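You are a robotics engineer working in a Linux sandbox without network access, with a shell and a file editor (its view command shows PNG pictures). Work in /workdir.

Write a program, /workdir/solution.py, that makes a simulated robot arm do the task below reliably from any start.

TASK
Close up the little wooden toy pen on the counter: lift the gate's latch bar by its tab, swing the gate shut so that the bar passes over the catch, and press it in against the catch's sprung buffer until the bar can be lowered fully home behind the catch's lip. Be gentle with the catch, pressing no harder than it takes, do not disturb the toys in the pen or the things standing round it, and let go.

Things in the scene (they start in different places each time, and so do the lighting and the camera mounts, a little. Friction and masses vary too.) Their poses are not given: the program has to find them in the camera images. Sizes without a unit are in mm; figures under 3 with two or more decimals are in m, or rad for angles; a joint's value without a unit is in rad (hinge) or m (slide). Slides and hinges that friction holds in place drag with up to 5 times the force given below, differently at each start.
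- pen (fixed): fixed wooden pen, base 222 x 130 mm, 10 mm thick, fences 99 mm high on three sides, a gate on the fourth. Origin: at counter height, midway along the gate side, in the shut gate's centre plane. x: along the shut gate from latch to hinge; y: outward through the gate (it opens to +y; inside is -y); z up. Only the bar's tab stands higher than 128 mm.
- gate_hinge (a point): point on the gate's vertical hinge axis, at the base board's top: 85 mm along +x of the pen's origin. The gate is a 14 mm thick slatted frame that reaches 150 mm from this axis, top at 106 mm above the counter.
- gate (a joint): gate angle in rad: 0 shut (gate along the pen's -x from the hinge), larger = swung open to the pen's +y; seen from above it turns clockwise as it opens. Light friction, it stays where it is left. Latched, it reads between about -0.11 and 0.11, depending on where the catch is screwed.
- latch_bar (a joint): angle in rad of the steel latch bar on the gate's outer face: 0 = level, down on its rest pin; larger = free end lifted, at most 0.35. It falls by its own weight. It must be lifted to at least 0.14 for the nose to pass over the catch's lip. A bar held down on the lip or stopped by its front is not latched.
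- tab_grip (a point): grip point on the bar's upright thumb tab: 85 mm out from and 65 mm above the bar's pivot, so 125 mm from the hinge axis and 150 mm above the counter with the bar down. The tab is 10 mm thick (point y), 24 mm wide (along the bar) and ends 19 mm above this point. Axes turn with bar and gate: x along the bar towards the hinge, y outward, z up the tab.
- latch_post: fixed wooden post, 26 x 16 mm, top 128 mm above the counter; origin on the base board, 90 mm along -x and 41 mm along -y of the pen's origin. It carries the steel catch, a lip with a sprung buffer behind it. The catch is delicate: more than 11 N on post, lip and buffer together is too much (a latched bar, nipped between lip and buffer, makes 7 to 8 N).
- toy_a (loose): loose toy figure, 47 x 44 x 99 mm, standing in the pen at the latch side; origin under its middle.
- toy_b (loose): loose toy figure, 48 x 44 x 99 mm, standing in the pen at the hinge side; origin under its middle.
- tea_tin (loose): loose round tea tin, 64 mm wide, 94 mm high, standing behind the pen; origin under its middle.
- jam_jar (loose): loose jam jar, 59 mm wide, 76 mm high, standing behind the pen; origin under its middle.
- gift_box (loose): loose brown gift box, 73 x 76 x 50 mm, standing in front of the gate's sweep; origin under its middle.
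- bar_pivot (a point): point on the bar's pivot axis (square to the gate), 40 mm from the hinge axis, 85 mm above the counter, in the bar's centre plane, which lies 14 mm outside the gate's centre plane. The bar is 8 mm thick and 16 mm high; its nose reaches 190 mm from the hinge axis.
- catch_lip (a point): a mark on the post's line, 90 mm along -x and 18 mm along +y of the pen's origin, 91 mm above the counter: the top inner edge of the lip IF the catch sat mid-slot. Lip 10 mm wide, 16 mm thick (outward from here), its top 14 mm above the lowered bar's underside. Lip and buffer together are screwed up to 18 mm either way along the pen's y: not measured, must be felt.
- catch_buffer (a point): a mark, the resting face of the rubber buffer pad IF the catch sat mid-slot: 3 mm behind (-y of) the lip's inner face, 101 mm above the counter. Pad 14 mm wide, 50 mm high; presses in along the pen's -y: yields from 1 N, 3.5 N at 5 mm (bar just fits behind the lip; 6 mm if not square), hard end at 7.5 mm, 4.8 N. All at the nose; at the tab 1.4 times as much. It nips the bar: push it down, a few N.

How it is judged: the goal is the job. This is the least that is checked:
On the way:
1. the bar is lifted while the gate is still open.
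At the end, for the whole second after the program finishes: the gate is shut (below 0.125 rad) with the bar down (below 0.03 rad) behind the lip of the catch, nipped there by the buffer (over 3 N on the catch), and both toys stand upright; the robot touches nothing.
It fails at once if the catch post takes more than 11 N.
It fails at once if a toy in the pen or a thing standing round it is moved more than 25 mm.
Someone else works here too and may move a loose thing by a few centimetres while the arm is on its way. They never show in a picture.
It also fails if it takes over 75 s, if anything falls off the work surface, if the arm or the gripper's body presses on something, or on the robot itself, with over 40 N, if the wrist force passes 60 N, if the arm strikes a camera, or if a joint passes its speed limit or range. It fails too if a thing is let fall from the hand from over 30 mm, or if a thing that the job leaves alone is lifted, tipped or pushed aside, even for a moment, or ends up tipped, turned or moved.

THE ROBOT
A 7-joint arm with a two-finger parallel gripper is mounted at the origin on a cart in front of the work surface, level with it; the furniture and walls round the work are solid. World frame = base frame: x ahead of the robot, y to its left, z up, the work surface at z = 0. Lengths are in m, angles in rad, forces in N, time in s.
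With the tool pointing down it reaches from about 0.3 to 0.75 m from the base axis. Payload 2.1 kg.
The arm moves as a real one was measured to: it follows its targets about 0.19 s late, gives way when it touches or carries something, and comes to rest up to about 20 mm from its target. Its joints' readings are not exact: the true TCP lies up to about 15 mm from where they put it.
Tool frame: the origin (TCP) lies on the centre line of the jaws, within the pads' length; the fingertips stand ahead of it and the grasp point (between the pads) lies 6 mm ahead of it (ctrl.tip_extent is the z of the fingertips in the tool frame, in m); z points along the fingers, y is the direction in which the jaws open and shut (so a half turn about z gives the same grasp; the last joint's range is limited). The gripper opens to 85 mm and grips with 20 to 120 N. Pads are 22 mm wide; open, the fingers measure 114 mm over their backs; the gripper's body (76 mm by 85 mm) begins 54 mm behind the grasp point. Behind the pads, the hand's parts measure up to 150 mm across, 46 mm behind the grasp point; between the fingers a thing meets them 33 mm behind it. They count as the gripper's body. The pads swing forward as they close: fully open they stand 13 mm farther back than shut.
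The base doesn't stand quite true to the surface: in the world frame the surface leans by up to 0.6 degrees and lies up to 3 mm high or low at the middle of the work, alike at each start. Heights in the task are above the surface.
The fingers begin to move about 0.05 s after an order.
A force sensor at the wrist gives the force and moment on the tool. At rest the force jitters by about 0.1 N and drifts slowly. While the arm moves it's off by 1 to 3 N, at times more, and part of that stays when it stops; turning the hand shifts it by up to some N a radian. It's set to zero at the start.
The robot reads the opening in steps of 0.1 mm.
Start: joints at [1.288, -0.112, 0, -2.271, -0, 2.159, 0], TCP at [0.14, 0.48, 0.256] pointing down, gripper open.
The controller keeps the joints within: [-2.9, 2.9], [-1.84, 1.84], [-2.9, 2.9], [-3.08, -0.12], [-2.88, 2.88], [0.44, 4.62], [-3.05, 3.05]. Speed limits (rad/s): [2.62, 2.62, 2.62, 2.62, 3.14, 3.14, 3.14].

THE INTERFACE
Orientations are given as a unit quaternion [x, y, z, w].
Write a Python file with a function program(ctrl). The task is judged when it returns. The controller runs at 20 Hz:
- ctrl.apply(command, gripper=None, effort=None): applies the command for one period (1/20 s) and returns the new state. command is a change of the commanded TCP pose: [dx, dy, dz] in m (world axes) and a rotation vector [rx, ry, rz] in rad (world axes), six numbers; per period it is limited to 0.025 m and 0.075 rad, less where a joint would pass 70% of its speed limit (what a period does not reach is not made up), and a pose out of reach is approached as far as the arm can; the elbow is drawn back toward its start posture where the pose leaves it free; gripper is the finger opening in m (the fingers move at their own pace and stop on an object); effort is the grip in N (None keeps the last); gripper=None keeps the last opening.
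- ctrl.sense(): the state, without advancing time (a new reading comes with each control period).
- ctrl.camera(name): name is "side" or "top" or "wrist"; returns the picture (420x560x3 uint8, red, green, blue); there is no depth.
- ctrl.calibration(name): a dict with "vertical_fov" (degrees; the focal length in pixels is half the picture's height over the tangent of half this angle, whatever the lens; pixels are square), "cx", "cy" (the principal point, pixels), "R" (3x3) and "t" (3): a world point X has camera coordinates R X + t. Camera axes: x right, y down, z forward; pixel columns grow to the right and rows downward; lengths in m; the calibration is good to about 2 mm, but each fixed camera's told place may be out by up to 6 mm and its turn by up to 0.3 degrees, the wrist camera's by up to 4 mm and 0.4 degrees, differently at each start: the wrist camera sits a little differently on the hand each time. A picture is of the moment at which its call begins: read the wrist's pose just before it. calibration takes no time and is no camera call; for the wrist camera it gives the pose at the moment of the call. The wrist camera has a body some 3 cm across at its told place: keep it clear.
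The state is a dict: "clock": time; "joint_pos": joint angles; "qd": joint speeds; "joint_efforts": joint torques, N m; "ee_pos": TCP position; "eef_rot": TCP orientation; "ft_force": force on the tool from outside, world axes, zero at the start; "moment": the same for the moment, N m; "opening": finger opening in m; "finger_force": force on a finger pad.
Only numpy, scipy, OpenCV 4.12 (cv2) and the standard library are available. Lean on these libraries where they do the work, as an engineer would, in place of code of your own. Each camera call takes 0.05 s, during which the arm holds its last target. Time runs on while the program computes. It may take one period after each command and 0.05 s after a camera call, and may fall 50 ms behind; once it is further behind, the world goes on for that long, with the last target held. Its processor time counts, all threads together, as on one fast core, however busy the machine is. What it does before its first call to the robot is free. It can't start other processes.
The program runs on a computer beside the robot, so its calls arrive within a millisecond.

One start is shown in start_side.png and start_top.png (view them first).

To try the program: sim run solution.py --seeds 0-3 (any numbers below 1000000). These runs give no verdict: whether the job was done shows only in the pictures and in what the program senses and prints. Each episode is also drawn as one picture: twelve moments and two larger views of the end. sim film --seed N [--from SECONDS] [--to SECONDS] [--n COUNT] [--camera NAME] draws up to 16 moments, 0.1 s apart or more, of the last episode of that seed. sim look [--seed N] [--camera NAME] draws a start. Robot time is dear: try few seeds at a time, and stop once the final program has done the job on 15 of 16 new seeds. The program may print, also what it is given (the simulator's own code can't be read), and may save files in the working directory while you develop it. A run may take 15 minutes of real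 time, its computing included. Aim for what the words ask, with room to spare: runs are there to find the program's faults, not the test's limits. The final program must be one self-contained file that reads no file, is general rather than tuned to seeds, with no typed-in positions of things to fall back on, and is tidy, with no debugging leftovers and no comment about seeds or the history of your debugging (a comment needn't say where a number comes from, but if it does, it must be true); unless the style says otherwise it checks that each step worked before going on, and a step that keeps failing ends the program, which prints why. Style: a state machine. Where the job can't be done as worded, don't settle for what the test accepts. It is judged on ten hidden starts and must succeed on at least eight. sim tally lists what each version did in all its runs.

View /workdir/start_side.png

View /workdir/start_top.png

```bash
cd /workdir; ls -la; sim --help; sim run --help; sim look --help; sim film --help; nproc; python3 -c "import cv2,scipy,numpy;print(cv2.__version__,scipy.__version__,numpy.__version__)"
```

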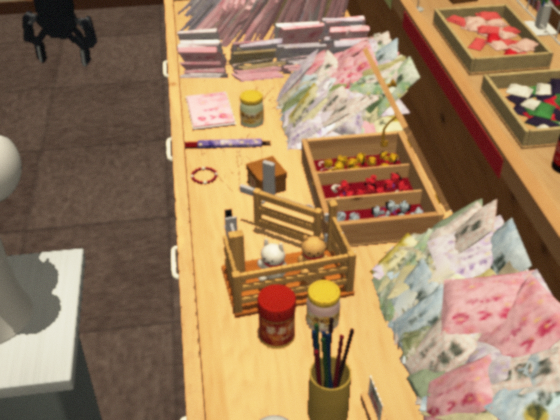

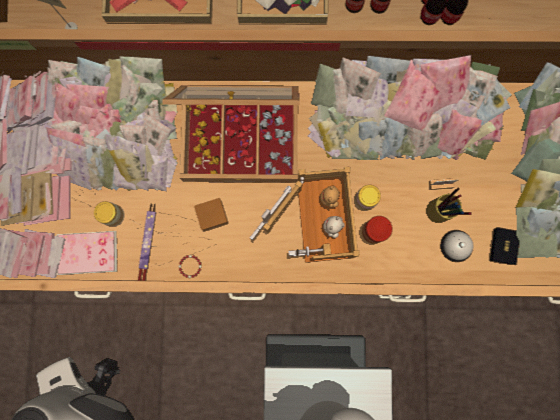

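```text
total 776
drwxr-xr-x  3 agent agent   4096 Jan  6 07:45 .
drwxr-xr-x 23 root  root    4096 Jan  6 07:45 ..
drwxr-xr-x  2 agent agent   4096 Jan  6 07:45 pics
-rw-r--r--  1 agent agent 374056 Jan  1  1970 start_side.png
-rw-r--r--  1 agent agent 403037 Jan  1  1970 start_top.png
usage: sim [-h] {run,look,film,tally} ...

positional arguments:
  {run,look,film,tally}

options:
  -h, --help            show this help message and exit
usage: sim run [-h] [--seeds SEEDS] [--film] program

positional arguments:
  program

options:
  -h, --help     show this help message and exit
  --seeds SEEDS
  --film
usage: sim look [-h] [--seed SEED] [--camera CAMERA]

options:
  -h, --help       show this help message and exit
  --seed SEED
  --camera CAMERA
usage: sim film [-h] [--seed SEED] [--from START] [--to STOP] [--n N]
                [--camera CAMERA]

options:
  -h, --help       show this help message and exit
  --seed SEED
  --from START
  --to STOP
  --n N
  --camera CAMERA
4
4.12.0 1.16.1 2.3.5
```

```bash
cd /workdir; for s in 1 2 3; do sim look --seed $s; done; sim look --seed 1 --camera wrist; ls -R pics .
```

```text
picture: /workdir/pics/look_1.png
picture: /workdir/pics/look_2.png
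picture: /workdir/pics/look_3.png
picture: /workdir/pics/look_4.png
.:
pics
start_side.png
start_top.png

./pics:
look_1.png
look_2.png
look_3.png
look_4.png

pics:
look_1.png
look_2.png
look_3.png
look_4.png
```

View /workdir/pics/look_1.png

View /workdir/pics/look_2.png

View /workdir/pics/look_3.png

View /workdir/pics/look_4.png

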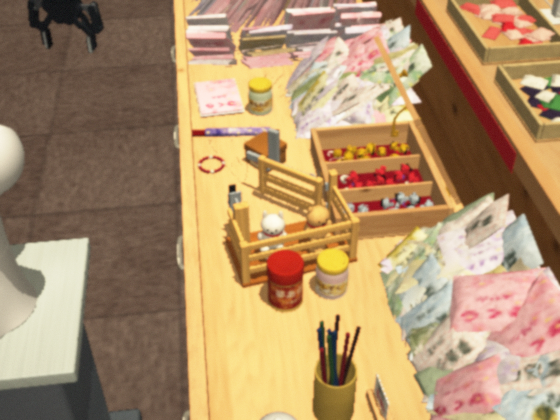

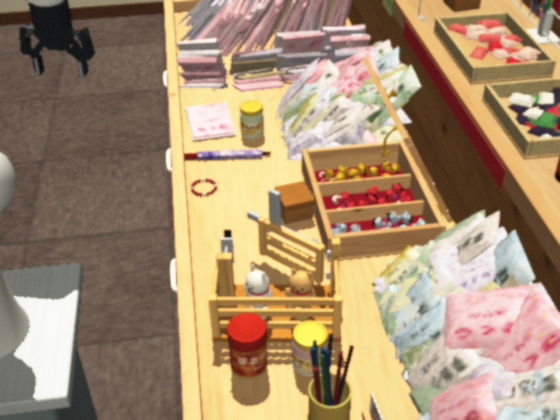

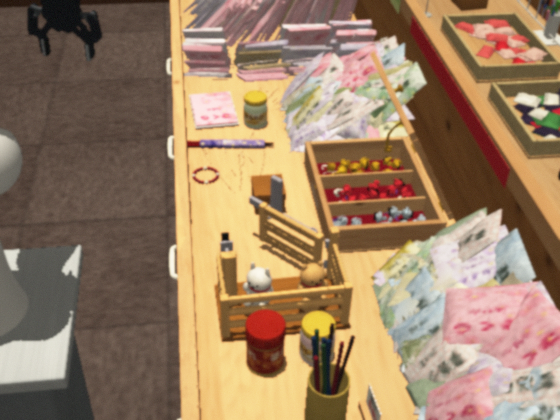

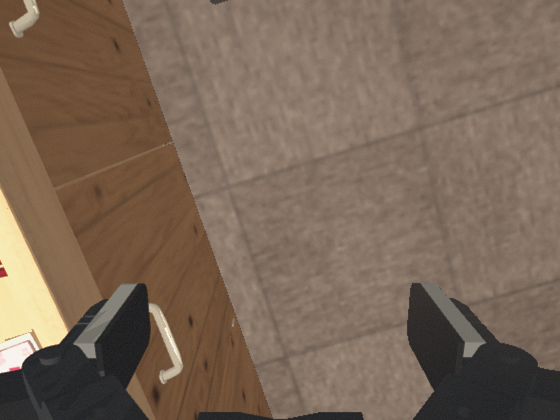

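```bash
cd /workdir; mkdir -p dev data; cat > dev/p0.py <<'E'
import numpy as np, cv2, pickle
def program(ctrl):
    np.set_printoptions(precision=4,suppress=True)
    print(ctrl.sense(), ctrl.tip_extent, [a for a in dir(ctrl) if a[0]!='_'])
    d={}
    for n in ('top','side','wrist'):
        c=ctrl.calibration(n); print(n,c, 'pos',-np.array(c['R']).T@np.array(c['t']))
        d[n]=(ctrl.camera(n),c)
    d['s']=ctrl.sense()
    pickle.dump(d,open('/workdir/data/p0.pkl','wb'))
E
sim run dev/p0.py --seeds 0
```

```text
seed 0: ran (1.45 s)
  peaks (forces smoothed over 0.04 s; joint_speed as a share of its limit): {'wrist_N': 0.03, 'joint_speed': 0.0}
  printed:
    {'clock': 0.0, 'joint_pos': array([ 1.288 , -0.1065,  0.    , -2.2753, -0.    ,  2.1587,  0.    ]), 'qd': array([-0.0019, -0.001 , -0.0017, -0.0003,  0.0009,  0.0024, -0.0004]), 'joint_efforts': array([  0.0894, -28.133 ,  -0.0031,  23.9197,   0.6628,   2.7161,
            -0.0418]), 'ee_pos': array([0.1389, 0.4779, 0.2517]), 'eef_rot': array([ 0.7997,  0.6004, -0.004 ,  0.003 ]), 'ft_force': array([0., 0., 0.]), 'moment': array([-0.0025, -0.0016, -0.0038]), 'finger_force': 0.0, 'opening': 0.085405} 0.025 ['MotionError', 'apply', 'calibration', 'camera', 'sense', 'tip_extent']
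    top {'vertical_fov': 42.074265509655376, 'cx': 279.148667208788, 'cy': 206.5264265562334, 'R': array([[ 0.0026, -1.    ,  0.002 ],
           [-0.993 , -0.0029, -0.1177],
           [ 0.1177, -0.0017, -0.9931]]), 't': array([0.1222, 0.5439, 1.3631])} pos [0.3794 0.1261 1.4174]
    side {'vertical_fov': 32.47052803246808, 'cx': 277.7914738047516, 'cy': 204.66511839783476, 'R': array([[ 0.9888, -0.1488, -0.0152],
           [-0.1051, -0.6187, -0.7786],
           [ 0.1064,  0.7714, -0.6274]]), 't': array([-0.4925,  0.2025,  1.2474])} pos [ 0.3755 -0.9103  0.9328]
    wrist {'vertical_fov': 51.78335451895042, 'cx': 276.4406341041241, 'cy': 210.40766761515164, 'R': array([[-0.9601,  0.2795,  0.0009],
           [ 0.2704,  0.9279,  0.2568],
           [ 0.071 ,  0.2468, -0.9665]]), 't': array([ 0.0033, -0.5128,  0.2476])} pos [0.1242 0.4138 0.371 ]
1 run
```

```bash
cd /workdir; cat > dev/p1.py <<'E'
import numpy as np, cv2, pickle, time
from scipy.spatial.transform import Rotation as Rot
def down(yaw): return Rot.from_euler('z',yaw)*Rot.from_euler('x',np.pi)
def program(ctrl):
    np.set_printoptions(precision=4,suppress=True)
    shots=[];log=[]
    def snap(n):
        s=ctrl.sense(); c=ctrl.calibration(n); shots.append((n,ctrl.camera(n),c,s))
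    snap('top');snap('side')
    s=ctrl.sense(); st=dict(p=s['ee_pos'].copy(),R=Rot.from_quat(s['eef_rot']))
    def step(p,R,g=None):
        s=ctrl.apply(np.r_[p-st['p'],(R*st['R'].inv()).as_rotvec()],gripper=g); st['p']=p;st['R']=R
        log.append((p,R.as_quat(),s))
    def move(p,R,T,hold=1.0,g=None):
        p0,R0=st['p'],st['R'];n=int(T*20);rv=(R*R0.inv()).as_rotvec();p=np.array(p)
        for i in range(1,n+1):
            u=i/n;u=u*u*(3-2*u)
            step(p0+u*(p-p0),Rot.from_rotvec(u*rv)*R0,g)
        for i in range(int(hold*20)): step(p,R,g)
        s=ctrl.sense();print(s['ee_pos']-p,(Rot.from_quat(s['eef_rot'])*R.inv()).as_rotvec(),s['ft_force'])
    move([0.52,0.09,0.36],down(0),3.5);snap('wrist');snap('top');snap('side')
    move([0.52,0.09,0.26],down(0),1.5);snap('wrist')
    move([0.50,0.15,0.22],down(-0.6),1.5,g=0.04);snap('wrist')
    move([0.48,0.08,0.22],down(0),1.5,g=0.01);snap('wrist')
    for d in ([0,0.02,0],[0,-0.02,0],[0,0,0.02],[0,0,-0.02],[0.02,0,0],[-0.02,0,0]):
        move(st['p']+d,down(0),2.0,0.5)
    pickle.dump((shots,log),open('/workdir/data/p1.pkl','wb'))
    for i,(n,im,c,s) in enumerate(shots): cv2.imwrite(f'/workdir/data/p1_{i}_{n}.png',cv2.resize(im[...,::-1],None,fx=2,fy=2,interpolation=cv2.INTER_CUBIC))
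E
sim run dev/p1.py --seeds 0; ls data; python3 -c "import matplotlib"
```

```text
seed 0: ran (28.97 s, 0.28 s of it while the program computed)
  peaks (forces smoothed over 0.04 s; joint_speed as a share of its limit): {'wrist_N': 0.45, 'joint_speed': 0.23}
  printed:
    [-0.0023 -0.0016 -0.0043] [-0.0125 -0.0138  0.0156] [ 1.9072 -1.845  -0.1756]
    [-0.0027 -0.0015 -0.0001] [-0.021   0.0113  0.0038] [ 1.7649 -1.8696 -0.0977]
    [-0.0019 -0.0041  0.0008] [-0.022   0.0124  0.0169] [ 1.5166 -3.5953 -0.0012]
    [ 0.001   0.001  -0.0036] [-0.0156  0.0185 -0.0088] [ 2.0005 -1.7824 -0.1794]
    [-0.0015 -0.0023 -0.0033] [-0.0174  0.0153  0.0196] [ 1.7596 -2.2544 -0.0961]
    [ 0.0011  0.0023 -0.0037] [-0.0172  0.0164 -0.0068] [ 1.8224 -2.1472 -0.0273]
    [ 0.0021  0.0012 -0.0072] [-0.0124 -0.0068 -0.0075] [ 1.8514 -1.9129 -0.0517]
    [-0.0033 -0.0001  0.0014] [-0.0159  0.0113 -0.0077] [ 1.8279 -1.8916  0.0649]
    [-0.0078 -0.0008 -0.0014] [-0.0156  0.005  -0.0075] [ 1.6637 -1.8902  0.0743]
    [ 0.0022 -0.     -0.004 ] [-0.0171  0.0136 -0.0025] [ 2.1194 -2.016  -0.189 ]
seed 0 drawn, picture: /workdir/pics/film_2_0.png
1 run
p0.pkl
p1.pkl
p1_0_top.png
p1_1_side.png
p1_2_wrist.png
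p1_3_top.png
p1_4_side.png
p1_5_wrist.png
p1_6_wrist.png
p1_7_wrist.png
Traceback (most recent call last):
  File "<string>", line 1, in <module>
    import matplotlib
ModuleNotFoundError: No module named 'matplotlib'
```

View /workdir/data/p1_2_wrist.png

View /workdir/data/p1_5_wrist.png

View /workdir/data/p1_6_wrist.png

View /workdir/data/p1_7_wrist.png

View /workdir/data/p1_0_top.png

View /workdir/data/p1_4_side.png

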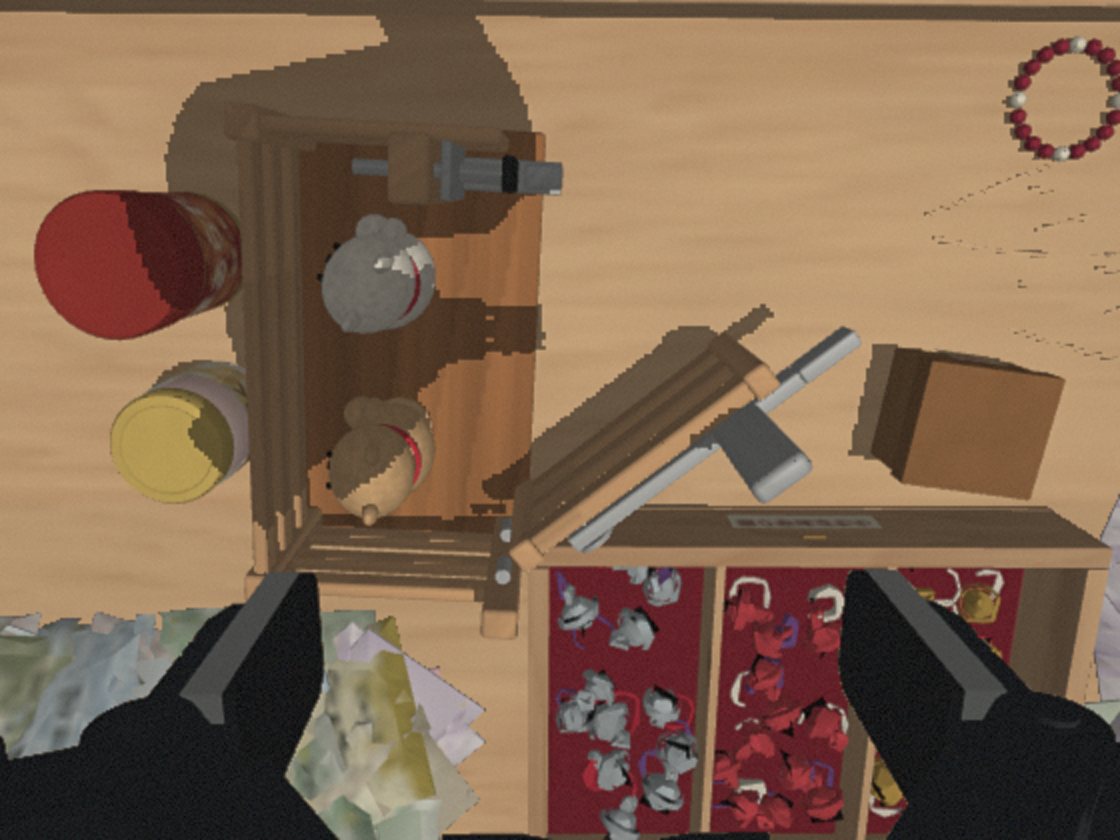

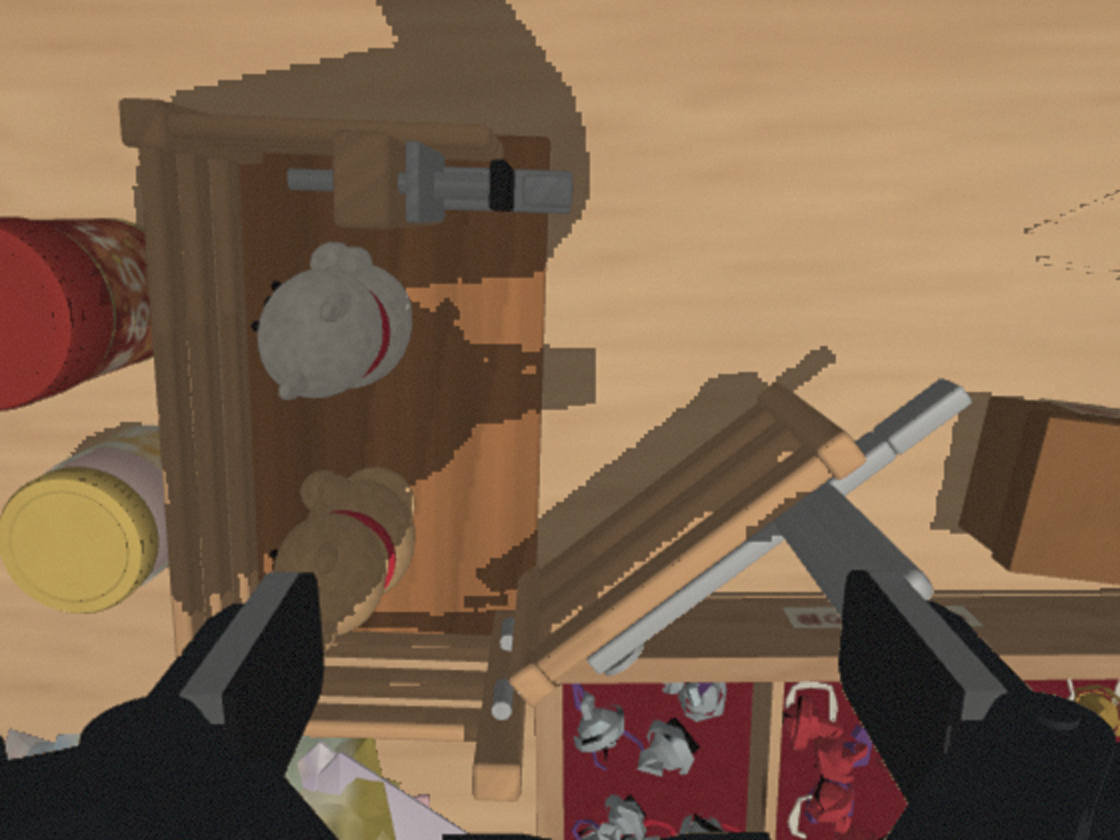

